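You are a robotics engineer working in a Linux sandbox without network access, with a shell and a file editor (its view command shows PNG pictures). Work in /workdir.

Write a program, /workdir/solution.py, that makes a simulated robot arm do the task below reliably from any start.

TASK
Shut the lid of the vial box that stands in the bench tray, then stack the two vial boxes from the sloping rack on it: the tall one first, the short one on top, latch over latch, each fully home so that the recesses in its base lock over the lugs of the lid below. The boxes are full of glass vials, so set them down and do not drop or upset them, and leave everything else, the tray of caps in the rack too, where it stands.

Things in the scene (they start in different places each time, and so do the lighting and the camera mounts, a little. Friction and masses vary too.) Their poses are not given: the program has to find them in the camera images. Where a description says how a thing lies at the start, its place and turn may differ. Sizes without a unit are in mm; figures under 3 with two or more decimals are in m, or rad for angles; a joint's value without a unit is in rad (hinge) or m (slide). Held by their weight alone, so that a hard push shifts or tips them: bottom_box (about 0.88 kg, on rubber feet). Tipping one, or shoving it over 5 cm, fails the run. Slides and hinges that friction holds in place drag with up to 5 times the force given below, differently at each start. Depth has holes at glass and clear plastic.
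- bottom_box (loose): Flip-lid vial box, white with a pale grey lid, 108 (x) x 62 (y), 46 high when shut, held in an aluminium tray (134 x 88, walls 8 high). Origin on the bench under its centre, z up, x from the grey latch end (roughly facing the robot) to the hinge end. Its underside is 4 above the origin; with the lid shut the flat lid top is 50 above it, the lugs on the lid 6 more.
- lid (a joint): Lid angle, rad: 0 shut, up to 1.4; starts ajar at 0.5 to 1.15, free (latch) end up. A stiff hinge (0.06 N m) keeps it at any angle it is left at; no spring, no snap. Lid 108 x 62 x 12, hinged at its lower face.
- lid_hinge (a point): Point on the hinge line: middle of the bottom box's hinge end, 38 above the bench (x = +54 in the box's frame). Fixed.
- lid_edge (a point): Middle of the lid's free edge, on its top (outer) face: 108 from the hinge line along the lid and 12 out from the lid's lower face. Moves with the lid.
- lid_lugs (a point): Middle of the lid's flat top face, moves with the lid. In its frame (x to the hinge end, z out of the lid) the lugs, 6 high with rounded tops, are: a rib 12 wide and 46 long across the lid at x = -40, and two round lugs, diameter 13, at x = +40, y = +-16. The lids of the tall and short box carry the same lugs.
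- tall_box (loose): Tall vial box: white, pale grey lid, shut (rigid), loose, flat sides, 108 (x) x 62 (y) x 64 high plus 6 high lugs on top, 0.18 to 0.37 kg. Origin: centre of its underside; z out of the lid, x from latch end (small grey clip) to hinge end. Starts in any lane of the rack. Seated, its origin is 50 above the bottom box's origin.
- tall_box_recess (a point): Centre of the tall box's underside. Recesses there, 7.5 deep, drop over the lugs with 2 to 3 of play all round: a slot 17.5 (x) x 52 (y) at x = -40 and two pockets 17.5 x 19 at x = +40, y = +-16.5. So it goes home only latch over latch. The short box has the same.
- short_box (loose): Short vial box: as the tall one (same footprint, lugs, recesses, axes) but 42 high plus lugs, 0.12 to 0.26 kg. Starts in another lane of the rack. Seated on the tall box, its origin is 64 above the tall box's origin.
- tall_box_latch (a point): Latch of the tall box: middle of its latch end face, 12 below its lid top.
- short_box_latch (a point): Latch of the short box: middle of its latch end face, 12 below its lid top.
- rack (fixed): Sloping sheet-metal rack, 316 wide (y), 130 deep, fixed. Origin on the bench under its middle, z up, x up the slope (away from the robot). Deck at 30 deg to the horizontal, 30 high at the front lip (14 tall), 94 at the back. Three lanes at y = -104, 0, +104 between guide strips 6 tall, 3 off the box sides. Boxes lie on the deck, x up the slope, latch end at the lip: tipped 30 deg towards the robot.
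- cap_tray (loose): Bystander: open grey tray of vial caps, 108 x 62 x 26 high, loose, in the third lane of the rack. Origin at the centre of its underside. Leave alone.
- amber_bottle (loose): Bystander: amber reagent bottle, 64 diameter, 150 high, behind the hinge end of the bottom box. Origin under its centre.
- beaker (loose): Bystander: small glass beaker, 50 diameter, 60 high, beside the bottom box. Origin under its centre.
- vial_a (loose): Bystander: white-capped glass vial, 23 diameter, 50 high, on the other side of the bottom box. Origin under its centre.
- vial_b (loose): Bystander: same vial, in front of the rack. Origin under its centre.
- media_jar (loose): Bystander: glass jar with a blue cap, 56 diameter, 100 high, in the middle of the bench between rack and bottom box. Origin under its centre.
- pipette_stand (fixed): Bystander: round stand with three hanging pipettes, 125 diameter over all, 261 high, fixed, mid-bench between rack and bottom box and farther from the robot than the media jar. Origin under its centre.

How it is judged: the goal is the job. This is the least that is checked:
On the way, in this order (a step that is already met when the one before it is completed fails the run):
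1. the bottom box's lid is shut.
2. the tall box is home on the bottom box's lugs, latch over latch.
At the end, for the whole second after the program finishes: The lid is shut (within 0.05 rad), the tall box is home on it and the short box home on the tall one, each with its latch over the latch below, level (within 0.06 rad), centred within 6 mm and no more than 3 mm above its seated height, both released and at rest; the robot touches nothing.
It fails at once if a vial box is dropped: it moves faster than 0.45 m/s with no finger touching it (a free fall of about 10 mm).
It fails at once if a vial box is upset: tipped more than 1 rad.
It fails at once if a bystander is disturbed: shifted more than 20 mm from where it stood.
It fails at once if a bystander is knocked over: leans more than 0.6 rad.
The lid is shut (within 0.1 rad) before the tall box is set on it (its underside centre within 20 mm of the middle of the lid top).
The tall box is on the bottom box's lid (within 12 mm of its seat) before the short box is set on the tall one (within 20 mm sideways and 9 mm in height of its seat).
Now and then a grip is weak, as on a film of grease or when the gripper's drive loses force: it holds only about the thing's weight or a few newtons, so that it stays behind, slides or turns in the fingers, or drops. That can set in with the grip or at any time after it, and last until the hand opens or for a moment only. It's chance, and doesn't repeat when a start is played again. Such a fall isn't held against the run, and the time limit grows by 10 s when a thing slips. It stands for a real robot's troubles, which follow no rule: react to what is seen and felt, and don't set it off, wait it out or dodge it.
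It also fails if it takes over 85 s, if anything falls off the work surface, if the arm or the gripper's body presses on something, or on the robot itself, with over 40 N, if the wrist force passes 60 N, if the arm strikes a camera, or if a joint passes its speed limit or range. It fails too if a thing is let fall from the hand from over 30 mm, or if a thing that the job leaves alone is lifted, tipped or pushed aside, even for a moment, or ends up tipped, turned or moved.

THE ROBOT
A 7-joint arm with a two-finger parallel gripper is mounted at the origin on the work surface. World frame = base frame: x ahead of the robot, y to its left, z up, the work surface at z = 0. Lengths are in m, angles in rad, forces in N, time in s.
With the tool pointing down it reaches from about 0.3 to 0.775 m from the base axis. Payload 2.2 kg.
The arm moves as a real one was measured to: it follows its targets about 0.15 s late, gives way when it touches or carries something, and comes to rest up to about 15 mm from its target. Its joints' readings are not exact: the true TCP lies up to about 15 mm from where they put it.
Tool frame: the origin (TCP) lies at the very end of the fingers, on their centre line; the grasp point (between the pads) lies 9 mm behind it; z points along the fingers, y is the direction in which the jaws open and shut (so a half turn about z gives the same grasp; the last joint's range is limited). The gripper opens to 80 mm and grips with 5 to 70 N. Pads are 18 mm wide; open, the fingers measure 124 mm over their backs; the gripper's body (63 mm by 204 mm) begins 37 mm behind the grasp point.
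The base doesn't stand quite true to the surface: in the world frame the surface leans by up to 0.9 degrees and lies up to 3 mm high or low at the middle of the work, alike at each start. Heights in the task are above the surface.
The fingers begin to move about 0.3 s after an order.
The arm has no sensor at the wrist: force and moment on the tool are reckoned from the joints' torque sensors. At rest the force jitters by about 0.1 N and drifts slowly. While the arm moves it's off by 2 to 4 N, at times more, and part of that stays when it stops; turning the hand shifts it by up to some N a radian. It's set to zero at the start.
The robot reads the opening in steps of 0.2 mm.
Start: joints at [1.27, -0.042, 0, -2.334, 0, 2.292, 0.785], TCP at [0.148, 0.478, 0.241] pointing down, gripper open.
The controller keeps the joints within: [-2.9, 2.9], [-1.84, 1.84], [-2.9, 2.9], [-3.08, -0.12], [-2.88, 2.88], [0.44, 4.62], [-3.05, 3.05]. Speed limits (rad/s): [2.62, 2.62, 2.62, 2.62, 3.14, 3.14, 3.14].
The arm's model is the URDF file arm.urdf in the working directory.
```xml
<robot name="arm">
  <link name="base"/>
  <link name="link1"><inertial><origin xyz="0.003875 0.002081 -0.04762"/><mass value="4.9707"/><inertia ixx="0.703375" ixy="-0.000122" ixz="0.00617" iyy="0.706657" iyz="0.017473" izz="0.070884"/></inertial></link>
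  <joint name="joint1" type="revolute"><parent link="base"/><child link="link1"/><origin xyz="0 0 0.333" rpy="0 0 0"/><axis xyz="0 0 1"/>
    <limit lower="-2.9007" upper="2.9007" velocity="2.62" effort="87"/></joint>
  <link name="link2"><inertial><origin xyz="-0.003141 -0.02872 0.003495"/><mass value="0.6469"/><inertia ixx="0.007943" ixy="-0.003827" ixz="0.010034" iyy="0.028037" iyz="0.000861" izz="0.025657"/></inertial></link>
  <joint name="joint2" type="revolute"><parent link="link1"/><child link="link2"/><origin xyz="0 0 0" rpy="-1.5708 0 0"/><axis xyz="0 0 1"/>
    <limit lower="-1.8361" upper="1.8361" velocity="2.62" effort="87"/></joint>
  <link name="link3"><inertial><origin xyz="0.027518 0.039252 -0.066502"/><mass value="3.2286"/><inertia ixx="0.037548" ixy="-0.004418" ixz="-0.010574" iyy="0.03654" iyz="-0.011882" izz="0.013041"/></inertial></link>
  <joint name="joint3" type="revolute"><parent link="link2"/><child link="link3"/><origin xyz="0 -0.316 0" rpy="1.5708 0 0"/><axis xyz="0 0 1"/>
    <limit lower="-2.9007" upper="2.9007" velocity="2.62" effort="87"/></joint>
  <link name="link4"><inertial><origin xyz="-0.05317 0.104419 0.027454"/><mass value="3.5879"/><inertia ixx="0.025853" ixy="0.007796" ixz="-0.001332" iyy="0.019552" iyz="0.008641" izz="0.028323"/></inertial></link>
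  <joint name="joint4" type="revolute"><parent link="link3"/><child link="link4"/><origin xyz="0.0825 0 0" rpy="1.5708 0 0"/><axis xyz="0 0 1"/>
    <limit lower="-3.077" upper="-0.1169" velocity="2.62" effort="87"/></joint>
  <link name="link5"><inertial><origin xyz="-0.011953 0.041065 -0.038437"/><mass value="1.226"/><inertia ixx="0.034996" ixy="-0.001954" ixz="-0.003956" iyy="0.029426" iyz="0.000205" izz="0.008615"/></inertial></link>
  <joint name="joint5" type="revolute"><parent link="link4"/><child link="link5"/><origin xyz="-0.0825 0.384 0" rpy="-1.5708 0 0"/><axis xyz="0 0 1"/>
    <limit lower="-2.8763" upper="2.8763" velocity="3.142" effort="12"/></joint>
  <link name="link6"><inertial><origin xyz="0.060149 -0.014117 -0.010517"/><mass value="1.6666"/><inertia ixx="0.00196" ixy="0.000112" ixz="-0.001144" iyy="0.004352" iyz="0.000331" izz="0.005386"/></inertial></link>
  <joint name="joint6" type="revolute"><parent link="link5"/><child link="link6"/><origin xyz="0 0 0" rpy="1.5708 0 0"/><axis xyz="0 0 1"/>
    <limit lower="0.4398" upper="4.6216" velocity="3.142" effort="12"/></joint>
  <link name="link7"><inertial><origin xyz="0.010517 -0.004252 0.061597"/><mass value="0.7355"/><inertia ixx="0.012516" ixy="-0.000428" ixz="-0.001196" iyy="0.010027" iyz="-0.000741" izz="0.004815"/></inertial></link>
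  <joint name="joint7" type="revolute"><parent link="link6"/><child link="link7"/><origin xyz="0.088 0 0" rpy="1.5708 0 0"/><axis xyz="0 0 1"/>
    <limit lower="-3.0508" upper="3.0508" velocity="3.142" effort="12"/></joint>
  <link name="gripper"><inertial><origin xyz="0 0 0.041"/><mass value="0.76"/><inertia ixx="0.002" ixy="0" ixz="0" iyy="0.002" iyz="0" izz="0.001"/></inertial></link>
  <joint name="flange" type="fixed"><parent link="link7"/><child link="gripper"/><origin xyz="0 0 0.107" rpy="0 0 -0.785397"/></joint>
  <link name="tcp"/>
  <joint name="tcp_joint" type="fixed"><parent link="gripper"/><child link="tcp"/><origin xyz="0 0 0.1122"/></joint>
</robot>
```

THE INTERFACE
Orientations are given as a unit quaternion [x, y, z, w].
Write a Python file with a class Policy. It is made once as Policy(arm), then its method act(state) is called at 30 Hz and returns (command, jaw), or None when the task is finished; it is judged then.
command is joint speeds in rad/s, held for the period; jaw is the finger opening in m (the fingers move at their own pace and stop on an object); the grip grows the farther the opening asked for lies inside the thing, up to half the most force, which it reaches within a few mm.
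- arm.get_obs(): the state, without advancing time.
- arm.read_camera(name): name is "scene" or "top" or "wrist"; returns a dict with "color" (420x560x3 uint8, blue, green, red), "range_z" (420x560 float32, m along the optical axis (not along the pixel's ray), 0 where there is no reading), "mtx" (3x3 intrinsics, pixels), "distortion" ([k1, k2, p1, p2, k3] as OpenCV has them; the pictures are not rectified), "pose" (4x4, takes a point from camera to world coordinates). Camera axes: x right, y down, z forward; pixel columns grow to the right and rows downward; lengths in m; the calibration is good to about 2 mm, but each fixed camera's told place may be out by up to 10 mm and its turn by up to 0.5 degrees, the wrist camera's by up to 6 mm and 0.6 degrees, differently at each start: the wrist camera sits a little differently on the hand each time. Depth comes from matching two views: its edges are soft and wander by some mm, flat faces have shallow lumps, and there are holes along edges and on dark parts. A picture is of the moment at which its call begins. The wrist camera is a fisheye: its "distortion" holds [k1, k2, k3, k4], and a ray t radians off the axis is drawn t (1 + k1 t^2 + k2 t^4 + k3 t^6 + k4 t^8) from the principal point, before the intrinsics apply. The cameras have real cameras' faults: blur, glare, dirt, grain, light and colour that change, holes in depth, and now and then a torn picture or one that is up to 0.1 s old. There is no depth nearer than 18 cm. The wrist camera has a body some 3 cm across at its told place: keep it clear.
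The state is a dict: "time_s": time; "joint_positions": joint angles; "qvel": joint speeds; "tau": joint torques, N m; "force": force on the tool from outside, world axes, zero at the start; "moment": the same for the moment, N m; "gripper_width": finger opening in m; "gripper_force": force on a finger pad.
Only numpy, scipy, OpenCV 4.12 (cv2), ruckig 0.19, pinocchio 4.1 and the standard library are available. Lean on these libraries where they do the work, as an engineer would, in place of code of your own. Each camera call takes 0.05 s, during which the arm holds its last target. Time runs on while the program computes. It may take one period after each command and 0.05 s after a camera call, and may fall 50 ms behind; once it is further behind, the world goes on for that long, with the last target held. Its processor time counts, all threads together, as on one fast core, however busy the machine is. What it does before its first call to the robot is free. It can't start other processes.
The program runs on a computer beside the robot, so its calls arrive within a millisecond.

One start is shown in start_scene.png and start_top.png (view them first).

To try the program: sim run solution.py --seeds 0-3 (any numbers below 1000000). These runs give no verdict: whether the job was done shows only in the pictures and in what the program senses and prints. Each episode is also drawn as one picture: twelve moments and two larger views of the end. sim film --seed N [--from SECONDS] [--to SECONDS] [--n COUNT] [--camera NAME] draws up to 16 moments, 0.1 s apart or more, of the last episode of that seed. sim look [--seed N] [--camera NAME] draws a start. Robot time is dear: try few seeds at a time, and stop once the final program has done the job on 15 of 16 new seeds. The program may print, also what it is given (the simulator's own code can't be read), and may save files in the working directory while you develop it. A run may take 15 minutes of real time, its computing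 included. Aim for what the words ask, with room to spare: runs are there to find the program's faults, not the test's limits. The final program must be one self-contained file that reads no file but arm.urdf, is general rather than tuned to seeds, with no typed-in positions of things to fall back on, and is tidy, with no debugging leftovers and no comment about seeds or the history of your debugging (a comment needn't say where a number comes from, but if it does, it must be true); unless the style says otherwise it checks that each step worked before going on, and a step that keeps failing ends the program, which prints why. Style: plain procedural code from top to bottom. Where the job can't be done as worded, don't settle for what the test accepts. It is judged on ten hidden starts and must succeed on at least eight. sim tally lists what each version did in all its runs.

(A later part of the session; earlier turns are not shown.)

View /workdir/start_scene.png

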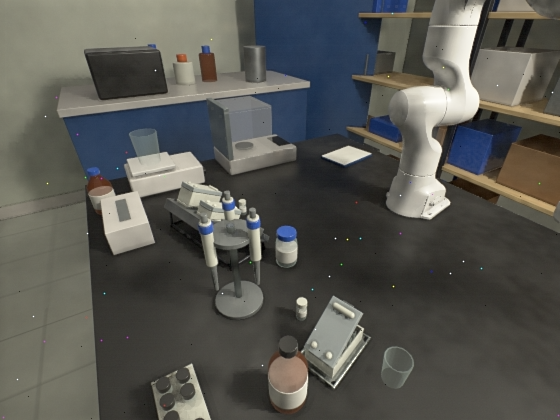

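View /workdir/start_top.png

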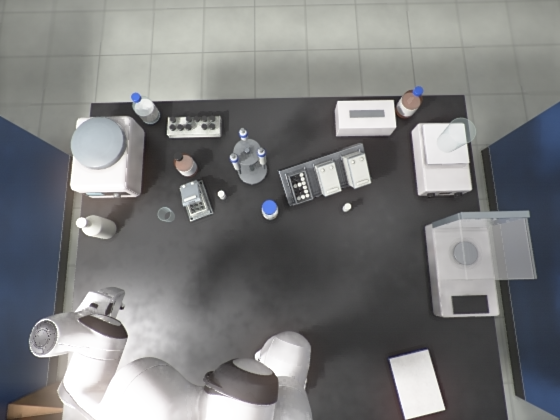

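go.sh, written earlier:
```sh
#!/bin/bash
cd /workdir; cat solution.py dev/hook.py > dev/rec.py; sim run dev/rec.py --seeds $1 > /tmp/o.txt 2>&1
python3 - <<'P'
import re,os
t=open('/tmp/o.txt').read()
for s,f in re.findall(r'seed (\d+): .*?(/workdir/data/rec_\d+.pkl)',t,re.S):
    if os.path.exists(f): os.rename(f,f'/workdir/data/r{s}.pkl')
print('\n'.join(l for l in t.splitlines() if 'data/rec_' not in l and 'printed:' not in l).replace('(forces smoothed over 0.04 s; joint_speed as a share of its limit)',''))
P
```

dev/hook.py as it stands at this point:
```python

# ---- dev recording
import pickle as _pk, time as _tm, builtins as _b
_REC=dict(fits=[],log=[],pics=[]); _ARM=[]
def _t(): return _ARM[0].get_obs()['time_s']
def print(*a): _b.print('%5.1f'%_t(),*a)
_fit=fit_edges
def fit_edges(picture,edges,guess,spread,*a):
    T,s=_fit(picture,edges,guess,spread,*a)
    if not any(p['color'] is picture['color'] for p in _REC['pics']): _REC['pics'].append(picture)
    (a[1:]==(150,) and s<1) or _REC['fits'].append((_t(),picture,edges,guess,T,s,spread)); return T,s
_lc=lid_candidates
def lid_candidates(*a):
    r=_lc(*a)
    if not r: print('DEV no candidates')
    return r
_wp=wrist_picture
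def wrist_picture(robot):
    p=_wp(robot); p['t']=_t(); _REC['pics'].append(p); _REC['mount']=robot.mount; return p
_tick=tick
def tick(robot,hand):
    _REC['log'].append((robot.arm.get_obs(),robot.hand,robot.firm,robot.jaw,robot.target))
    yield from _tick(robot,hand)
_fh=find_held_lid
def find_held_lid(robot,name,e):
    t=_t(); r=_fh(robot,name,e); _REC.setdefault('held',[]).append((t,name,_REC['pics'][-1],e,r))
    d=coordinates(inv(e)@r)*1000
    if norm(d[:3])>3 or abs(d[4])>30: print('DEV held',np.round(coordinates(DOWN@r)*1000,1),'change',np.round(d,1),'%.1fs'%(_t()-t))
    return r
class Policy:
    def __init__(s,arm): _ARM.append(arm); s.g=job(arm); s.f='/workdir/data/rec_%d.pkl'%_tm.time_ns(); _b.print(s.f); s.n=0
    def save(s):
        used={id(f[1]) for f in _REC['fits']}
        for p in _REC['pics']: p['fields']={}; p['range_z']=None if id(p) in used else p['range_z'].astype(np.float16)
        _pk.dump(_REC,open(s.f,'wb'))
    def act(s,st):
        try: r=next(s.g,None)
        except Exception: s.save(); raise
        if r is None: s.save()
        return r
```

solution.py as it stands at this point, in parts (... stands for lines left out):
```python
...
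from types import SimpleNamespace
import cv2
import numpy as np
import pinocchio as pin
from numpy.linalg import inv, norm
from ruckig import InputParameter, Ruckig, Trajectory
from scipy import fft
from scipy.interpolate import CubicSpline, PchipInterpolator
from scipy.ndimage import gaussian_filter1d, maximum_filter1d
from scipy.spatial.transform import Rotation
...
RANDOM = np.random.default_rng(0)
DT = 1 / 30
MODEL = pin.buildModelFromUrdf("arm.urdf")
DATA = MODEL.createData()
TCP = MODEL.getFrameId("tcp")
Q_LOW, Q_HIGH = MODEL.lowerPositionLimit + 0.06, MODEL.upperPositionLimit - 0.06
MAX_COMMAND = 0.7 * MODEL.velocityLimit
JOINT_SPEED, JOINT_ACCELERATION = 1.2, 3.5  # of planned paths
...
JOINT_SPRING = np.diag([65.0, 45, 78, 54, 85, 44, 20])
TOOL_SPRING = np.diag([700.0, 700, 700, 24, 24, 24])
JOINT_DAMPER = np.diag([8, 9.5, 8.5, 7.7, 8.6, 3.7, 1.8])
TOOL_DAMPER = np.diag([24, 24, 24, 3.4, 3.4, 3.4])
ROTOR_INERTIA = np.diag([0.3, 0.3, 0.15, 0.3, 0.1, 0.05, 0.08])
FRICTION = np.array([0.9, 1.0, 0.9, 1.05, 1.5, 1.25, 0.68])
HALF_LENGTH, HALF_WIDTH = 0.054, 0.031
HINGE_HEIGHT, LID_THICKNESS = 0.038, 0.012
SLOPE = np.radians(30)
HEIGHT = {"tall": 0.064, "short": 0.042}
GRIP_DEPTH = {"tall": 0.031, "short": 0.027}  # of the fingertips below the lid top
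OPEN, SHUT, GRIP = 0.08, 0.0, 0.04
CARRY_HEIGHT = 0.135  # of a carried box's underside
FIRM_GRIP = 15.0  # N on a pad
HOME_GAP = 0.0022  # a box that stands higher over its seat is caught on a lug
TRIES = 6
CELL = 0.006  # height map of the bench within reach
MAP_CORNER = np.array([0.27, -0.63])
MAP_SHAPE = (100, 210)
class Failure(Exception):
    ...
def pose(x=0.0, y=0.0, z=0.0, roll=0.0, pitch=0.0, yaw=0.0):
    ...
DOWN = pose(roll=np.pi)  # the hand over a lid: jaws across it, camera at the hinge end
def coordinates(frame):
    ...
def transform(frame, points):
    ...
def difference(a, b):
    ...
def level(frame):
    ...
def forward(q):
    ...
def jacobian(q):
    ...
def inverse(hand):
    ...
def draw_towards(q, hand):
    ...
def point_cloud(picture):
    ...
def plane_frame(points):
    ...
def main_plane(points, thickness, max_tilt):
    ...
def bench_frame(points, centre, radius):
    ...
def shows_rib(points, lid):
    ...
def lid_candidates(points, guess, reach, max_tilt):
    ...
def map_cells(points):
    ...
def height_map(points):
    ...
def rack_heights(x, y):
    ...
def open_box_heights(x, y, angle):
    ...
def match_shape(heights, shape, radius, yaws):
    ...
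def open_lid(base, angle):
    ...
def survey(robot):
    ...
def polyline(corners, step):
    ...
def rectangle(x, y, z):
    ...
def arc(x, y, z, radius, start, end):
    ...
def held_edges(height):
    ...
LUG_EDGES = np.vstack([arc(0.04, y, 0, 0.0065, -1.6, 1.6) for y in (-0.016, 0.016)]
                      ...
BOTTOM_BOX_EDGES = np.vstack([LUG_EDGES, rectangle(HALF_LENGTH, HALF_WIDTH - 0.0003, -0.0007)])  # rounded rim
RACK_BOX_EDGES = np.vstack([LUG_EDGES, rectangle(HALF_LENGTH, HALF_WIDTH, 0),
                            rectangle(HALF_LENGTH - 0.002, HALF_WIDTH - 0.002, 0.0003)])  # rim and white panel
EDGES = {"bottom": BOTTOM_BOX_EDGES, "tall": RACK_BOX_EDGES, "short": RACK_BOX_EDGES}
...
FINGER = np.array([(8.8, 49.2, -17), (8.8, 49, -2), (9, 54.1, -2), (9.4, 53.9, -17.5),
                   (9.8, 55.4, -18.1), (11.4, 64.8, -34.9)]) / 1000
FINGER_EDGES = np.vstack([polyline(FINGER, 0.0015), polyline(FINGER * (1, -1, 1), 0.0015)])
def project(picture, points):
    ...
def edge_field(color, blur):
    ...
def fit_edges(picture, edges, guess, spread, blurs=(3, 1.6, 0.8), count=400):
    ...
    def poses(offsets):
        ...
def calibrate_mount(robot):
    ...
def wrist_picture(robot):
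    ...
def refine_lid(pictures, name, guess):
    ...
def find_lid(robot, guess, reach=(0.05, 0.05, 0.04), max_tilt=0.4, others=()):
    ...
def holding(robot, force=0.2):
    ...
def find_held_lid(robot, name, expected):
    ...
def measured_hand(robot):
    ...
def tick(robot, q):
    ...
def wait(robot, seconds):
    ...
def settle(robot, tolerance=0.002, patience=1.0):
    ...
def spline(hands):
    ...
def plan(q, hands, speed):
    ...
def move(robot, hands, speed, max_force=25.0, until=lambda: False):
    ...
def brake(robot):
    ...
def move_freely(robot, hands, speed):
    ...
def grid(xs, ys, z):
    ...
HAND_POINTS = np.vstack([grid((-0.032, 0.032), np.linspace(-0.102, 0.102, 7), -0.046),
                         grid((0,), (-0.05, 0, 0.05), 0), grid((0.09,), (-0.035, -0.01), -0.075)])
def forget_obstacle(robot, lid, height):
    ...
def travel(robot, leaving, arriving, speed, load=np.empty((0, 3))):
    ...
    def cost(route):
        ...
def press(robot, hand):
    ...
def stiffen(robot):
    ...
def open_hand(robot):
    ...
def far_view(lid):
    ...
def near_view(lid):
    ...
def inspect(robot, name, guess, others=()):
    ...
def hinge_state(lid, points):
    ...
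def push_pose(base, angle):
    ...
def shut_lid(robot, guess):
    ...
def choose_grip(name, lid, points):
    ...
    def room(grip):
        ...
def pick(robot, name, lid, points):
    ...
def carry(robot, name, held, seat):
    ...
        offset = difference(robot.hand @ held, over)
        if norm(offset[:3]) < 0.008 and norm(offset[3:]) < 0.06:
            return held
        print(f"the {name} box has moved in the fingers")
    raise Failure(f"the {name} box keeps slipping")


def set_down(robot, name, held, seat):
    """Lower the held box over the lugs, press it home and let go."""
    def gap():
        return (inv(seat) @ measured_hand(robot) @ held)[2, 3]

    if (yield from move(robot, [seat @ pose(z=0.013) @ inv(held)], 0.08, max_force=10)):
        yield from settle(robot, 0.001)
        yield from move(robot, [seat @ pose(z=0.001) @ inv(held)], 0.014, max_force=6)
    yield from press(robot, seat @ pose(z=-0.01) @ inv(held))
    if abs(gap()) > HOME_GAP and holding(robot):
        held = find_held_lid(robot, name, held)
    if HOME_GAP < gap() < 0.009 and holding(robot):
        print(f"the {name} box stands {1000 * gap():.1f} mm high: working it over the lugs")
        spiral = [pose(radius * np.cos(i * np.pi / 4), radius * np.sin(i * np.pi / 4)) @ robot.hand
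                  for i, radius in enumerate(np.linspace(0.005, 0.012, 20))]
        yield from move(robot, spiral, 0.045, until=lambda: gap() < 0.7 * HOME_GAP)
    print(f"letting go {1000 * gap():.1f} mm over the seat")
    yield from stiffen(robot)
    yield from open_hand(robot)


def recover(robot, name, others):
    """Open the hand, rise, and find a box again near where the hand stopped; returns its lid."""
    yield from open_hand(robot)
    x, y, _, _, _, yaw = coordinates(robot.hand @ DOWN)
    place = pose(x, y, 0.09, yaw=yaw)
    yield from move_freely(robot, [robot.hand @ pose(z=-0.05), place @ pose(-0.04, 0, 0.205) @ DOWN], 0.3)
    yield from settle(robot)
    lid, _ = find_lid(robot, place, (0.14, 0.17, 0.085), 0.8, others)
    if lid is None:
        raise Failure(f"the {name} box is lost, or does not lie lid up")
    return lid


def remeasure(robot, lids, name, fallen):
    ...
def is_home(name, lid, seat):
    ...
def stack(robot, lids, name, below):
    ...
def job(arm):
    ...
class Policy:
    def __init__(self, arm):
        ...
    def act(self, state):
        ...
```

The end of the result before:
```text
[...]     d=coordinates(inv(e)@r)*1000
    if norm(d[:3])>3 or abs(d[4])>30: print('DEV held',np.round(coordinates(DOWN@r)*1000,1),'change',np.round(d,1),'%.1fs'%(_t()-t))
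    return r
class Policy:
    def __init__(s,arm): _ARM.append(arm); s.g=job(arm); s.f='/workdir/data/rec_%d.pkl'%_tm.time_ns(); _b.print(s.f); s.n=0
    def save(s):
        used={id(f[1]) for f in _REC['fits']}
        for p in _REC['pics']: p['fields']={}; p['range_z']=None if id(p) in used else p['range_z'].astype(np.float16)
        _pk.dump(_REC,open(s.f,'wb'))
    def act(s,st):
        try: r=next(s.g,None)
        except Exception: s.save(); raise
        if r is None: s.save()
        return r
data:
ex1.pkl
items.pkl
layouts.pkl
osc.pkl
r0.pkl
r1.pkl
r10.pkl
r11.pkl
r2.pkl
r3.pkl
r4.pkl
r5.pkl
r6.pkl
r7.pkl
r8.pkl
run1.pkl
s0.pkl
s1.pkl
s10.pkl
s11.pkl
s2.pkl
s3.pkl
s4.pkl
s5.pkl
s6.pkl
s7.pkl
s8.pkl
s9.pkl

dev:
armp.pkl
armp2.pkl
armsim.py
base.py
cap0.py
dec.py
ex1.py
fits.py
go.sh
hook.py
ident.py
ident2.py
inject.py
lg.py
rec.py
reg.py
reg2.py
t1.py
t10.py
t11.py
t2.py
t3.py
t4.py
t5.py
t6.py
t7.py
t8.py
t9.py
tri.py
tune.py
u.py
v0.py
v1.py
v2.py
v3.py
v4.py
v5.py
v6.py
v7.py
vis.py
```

```bash
cd /workdir && python3 - <<'E'
s=open('solution.py').read()
a=s.index('def set_down('); b=s.index('def recover(')
s=s[:a]+'''def set_down(robot, name, held, seat):
    """Lower the held box over the lugs, press it home and let go; if it catches, try around the seat."""
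    def gap():
        return (inv(seat) @ measured_hand(robot) @ held)[2, 3]

    lift = []
    for x, y in ((0, 0), (0, 0), (0.004, 0), (-0.004, 0), (0, 0.004), (0, -0.004), (0, 0)):
        if (yield from move(robot, lift + [seat @ pose(x, y, 0.013) @ inv(held)], 0.08, max_force=20)):
            yield from settle(robot, 0.001)
            yield from move(robot, [seat @ pose(x, y, 0.001) @ inv(held)], 0.014, max_force=6)
        yield from press(robot, seat @ pose(x, y, -0.01) @ inv(held))
        if abs(gap()) > HOME_GAP and holding(robot):
            held = find_held_lid(robot, name, held)
        height = gap()
        print(f"the {name} box stands {1000 * height:.1f} mm over its seat")
        yield from stiffen(robot)
        if height < HOME_GAP or not holding(robot):
            break
        lift = [pose(z=0.007) @ robot.hand]
    yield from open_hand(robot)


'''+s[b:]
open('solution.py','w').write(s)
h=open('dev/hook.py').read()
h=h.replace("        try: r=next(s.g,None)","        if st['time_s']>83: s.save(); return None\n        try: r=next(s.g,None)")
open('dev/hook.py','w').write(h)
E
dev/go.sh 3 "({},{'tall':(0.007,0.002),'short':(-0.002,-0.007)})"; dev/go.sh 9 "({'tall':0.3,'short':-0.3},{})"
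```

```bash
cd /workdir && cat dev/fits.py dev/base.py
```

```text
seed 3: ran (50.37 s, 3.53 s of it while the program computed)
  peaks : {'wrist_N': 20.77, 'joint_speed': 0.57}
      3.6 lid angle 1.038 rad
     10.9 lid angle -0.005 rad
     25.8 the tall box stands -0.1 mm over its seat
     29.7 tall box: 4.0, 3.2, 0.2 mm from its seat, tilted 0.008, turned -0.006 rad
     45.2 the short box stands -0.7 mm over its seat
     49.0 short box: -0.2, -4.5, 0.2 mm from its seat, tilted 0.005, turned -0.000 rad
     49.0 done: the lid is shut and both boxes are home
seed 3 drawn, picture: /workdir/pics/film_30_3.png
1 run
seed 9: ran (84.41 s, 5.24 s of it while the program computed)
  peaks : {'wrist_N': 35.75, 'joint_speed': 0.41}
      2.6 lid angle 0.746 rad
      9.4 lid angle -0.006 rad
     17.1 DEV held [-6.300e+00  2.000e-01  2.020e+01  9.000e-01 -2.975e+02  9.000e-01] change [-2.8  0.2 -1.5  1.2  2.5  0.9] 0.2s
     22.4 DEV held [-1.690e+01  4.000e-01  2.330e+01 -1.900e+00 -6.043e+02 -4.100e+00] change [-1.690e+01  4.000e-01 -7.700e+00 -1.900e+00 -6.043e+02 -4.100e+00] 0.7s
     22.4 the tall box has moved in the fingers
     24.4 DEV held [-1.340e+01  6.000e-01  2.560e+01  3.500e+00 -6.069e+02 -7.800e+00] change [ 4.2  0.2 -0.1  3.2 -2.6 -3. ] 0.2s
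     25.8 DEV held [ -17.     1.3   23.1    6.  -607.2  -10.9] change [-4.5  0.7  0.   0.8 -0.3 -2.5] 0.2s
     25.8 the tall box stands 18.5 mm over its seat
     28.8 DEV held [ -20.7    1.5   20.6    9.1 -606.1  -17.9] change [-4.4  0.1  0.1 -0.9  1.  -5.8] 0.2s
     28.8 the tall box stands 9.0 mm over its seat
     30.7 the tall box stands 7.2 mm over its seat
     34.1 the tall box stands 6.4 mm over its seat
     37.4 the tall box stands 6.8 mm over its seat
     40.5 the tall box stands 6.8 mm over its seat
     43.1 the tall box stands 6.8 mm over its seat
     47.2 tall box: 3.2, 1.2, 4.9 mm from its seat, tilted 0.084, turned 0.015 rad
     56.6 the tall box stands 5.3 mm over its seat
     59.5 the tall box stands 5.9 mm over its seat
     62.1 the tall box stands 5.6 mm over its seat
     65.2 the tall box stands 6.0 mm over its seat
     67.8 the tall box stands 5.7 mm over its seat
     70.8 the tall box stands 5.2 mm over its seat
     73.7 the tall box stands 6.0 mm over its seat
     77.4 tall box: 2.7, -0.9, 6.4 mm from its seat, tilted 0.005, turned -0.000 rad
seed 9 drawn, picture: /workdir/pics/film_31_9.png
1 run
```

```text
import sys,pickle; sys.path.insert(0,'/workdir')
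from solution import *
R=pickle.load(open(f'data/r{sys.argv[1]}.pkl','rb')); f=lambda v:' '.join('%7.1f'%x for x in v)
sel=[int(a) for a in sys.argv[2:]]; ims=[]
for i,(t,p,E,g,T,s,sp) in enumerate(R['fits']):
    held=i>0 and E[:,0].min()>0
    print(i,'%5.1f'%t,'held' if held else '    ','%.2f'%s,f(coordinates(DOWN@R['mount']@T if held else p['pose']@T)*1000),'| d',f(coordinates(inv(g)@T)*1000),'dist %.0f'%(norm(T[:3,3])*1000))
    if i in sel:
        uv=project(p,transform(T,E[:,:3])); c=(uv.min(0)+uv.max(0))/2; k=min(4,440/np.ptp(uv,axis=0).max())
        A=np.array([[k,0,260-k*c[0]],[0,k,260-k*c[1]]]); im=cv2.warpAffine(p['color'],A,(520,520),flags=cv2.INTER_CUBIC)
        for u in uv@A[:,:2].T+A[:,2]: cv2.circle(im,tuple(u.round().astype(int)),1,(0,0,255),-1)
        cv2.putText(im,str(i),(5,20),0,.7,(0,255,0),2); ims.append(im)
if ims:
    while len(ims)%3: ims.append(ims[0]*0)
    cv2.imwrite('pics/a.png',np.vstack([np.hstack(ims[k:k+3]) for k in range(0,len(ims),3)]))
import cv2
import numpy as np
import pinocchio as pin
from ruckig import InputParameter, Ruckig, Trajectory
from scipy.optimize import least_squares
from scipy.spatial.transform import Rotation
cv2.setNumThreads(1)
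DT=1/30
MODEL=pin.buildModelFromUrdf('/workdir/arm.urdf' if __name__=='base' else 'arm.urdf'); DATA=MODEL.createData(); TCP=MODEL.getFrameId('tcp')
Q_LO=np.array([-2.9,-1.84,-2.9,-3.08,-2.88,0.44,-3.05]);Q_HI=np.array([2.9,1.84,2.9,-0.12,2.88,4.62,3.05])
def pose(x=0.,y=0.,z=0.,roll=0.,pitch=0.,yaw=0.):
    T=np.eye(4); T[:3,:3]=pin.rpy.rpyToMatrix(roll,pitch,yaw); T[:3,3]=x,y,z
    return T
inv=np.linalg.inv
def apply(T,p): return p@T[:3,:3].T+T[:3,3]
def fk(q):
    pin.framesForwardKinematics(MODEL,DATA,q); return DATA.oMf[TCP].homogeneous.copy()
def jac(q): return pin.computeFrameJacobian(MODEL,DATA,q,TCP,pin.LOCAL_WORLD_ALIGNED)
def perr(A,B): return np.r_[A[:3,3]-B[:3,3],pin.log3(A[:3,:3]@B[:3,:3].T)]
def ik(T,q):
    q=q.copy()
    for _ in range(60):
        e=perr(T,fk(q)); J=jac(q)
        P=J.T@np.linalg.inv(J@J.T+1e-5*np.eye(6))
        d=P@e+(np.eye(7)-P@J)@(np.array([0,0,-0.5*q[2],0,0,0,0]))
        q=np.clip(q+d*min(1,0.3/(np.abs(d).max()+1e-12)),Q_LO+.05,Q_HI-.05)
        if np.abs(d).max()<1e-5: break
    return q
RAYS={}
def rays(c):
    key=c['mtx'].tobytes()
    if key not in RAYS:
        p=np.stack(np.meshgrid(np.arange(560.),np.arange(420.)),-1).reshape(-1,1,2)
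        D=np.array(c['distortion'],float)
        n=(cv2.fisheye.undistortPoints if len(D)==4 else cv2.undistortPoints)(p,c['mtx'],D)
        RAYS[key]=np.concatenate([n.reshape(420,560,2),np.ones((420,560,1))],-1)
    return RAYS[key]
def cloud(c):
    ok=c['range_z']>0
    return apply(c['pose'],rays(c)[ok]*c['range_z'][ok][:,None])
def bench(P):
    p=P[(np.abs(P[:,2])<0.04)&(np.hypot(P[:,0],P[:,1])<0.8)&(P[:,0]>0.15)][::7]
    A=np.c_[p[:,:2],np.ones(len(p))]; keep=np.ones(len(p),bool)
    for tol in (0.015,0.008,0.005,0.005):
        k=np.linalg.lstsq(A[keep],p[keep,2],rcond=None)[0]; keep=np.abs(A@k-p[:,2])<tol
    return k
CELL=0.004; X0,Y0,NX,NY=0.15,-0.65,180,325
def hmap(P):
    i=((P[:,0]-X0)/CELL).round().astype(int); j=((P[:,1]-Y0)/CELL).round().astype(int)
    ok=(i>=0)&(i<NX)&(j>=0)&(j<NY)
    H=np.zeros((NX,NY),np.float32); np.maximum.at(H,(i[ok],j[ok]),P[ok,2])
    return cv2.morphologyEx(H,cv2.MORPH_CLOSE,np.ones((3,3)))
def match(H,shape,half,yaws):
    g=np.arange(-half,half+1)*CELL; X,Y=np.meshgrid(g,g,indexing='ij'); best=(np.inf,)
    Hp=cv2.copyMakeBorder(np.minimum(H,0.15),half,half,half,half,cv2.BORDER_CONSTANT,value=0)
    for a in yaws:
        t=shape(np.cos(a)*X+np.sin(a)*Y,-np.sin(a)*X+np.cos(a)*Y).astype(np.float32)
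        m=np.isfinite(t).astype(np.float32)
        c=cv2.matchTemplate(Hp,np.nan_to_num(t),cv2.TM_SQDIFF,mask=m)/m.sum()
        v,_,(j,i),_=cv2.minMaxLoc(c)
        if v<best[0]: best=(v,X0+i*CELL,Y0+j*CELL,a)
    return (np.sqrt(best[0]),)+best[1:]
def rack_shape(x,y):
    h=np.where((abs(x)<0.056)&(abs(y)<0.158),0.062+x*np.tan(np.pi/6),0.)
    lane=(abs((y+0.052)%0.104-0.052)<0.031)&(abs(y)<0.15)&(x>-0.075)&(x<0.02)
    h=np.where(lane,0.112+x*np.tan(np.pi/6),h)
    return np.where((abs(x+0.01)<0.09)&(abs(y)<0.175),h,np.nan)
def open_shape(a):
    def f(x,y):
        h=np.where((abs(x)<0.054)&(abs(y)<0.031),0.036,0.)
        r=0.054+0.012*np.sin(a)-x
        h=np.where((r>0)&(r<0.108*np.cos(a)+0.012*np.sin(a))&(abs(y)<0.031),0.038+0.012*np.cos(a)+np.minimum(r*np.tan(a),0.108*np.sin(a)),h)
        return np.where((abs(x)<0.08)&(abs(y)<0.052),h,np.nan)
    return f
def survey(c):
    P=cloud(c); k=bench(P); P[:,2]-=P[:,:2]@k[:2]+k[2]
    H=hmap(P)
    rk=match(H,rack_shape,50,np.arange(-1.2,1.21,0.08))
    R=pose(rk[1],rk[2],0,yaw=rk[3])
    bb=min(match(H,open_shape(a),24,np.arange(-0.9,0.91,0.15))+(a,) for a in (0.55,0.75,0.95,1.12))
    B=pose(bb[1],bb[2],0,yaw=bb[3])
    lanes=[]
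    for y in (-0.104,0,0.104):
        L=R@pose(-0.0563,y,0.030,pitch=-np.pi/6)@pose(0.054)
        p=apply(inv(L),P); p=p[(abs(p[:,0])<0.03)&(abs(p[:,1])<0.018)&(abs(p[:,2]-0.04)<0.05)]
        lanes.append((np.median(p[:,2]),L))
    return k,H,rk,bb,R,B,lanes
```

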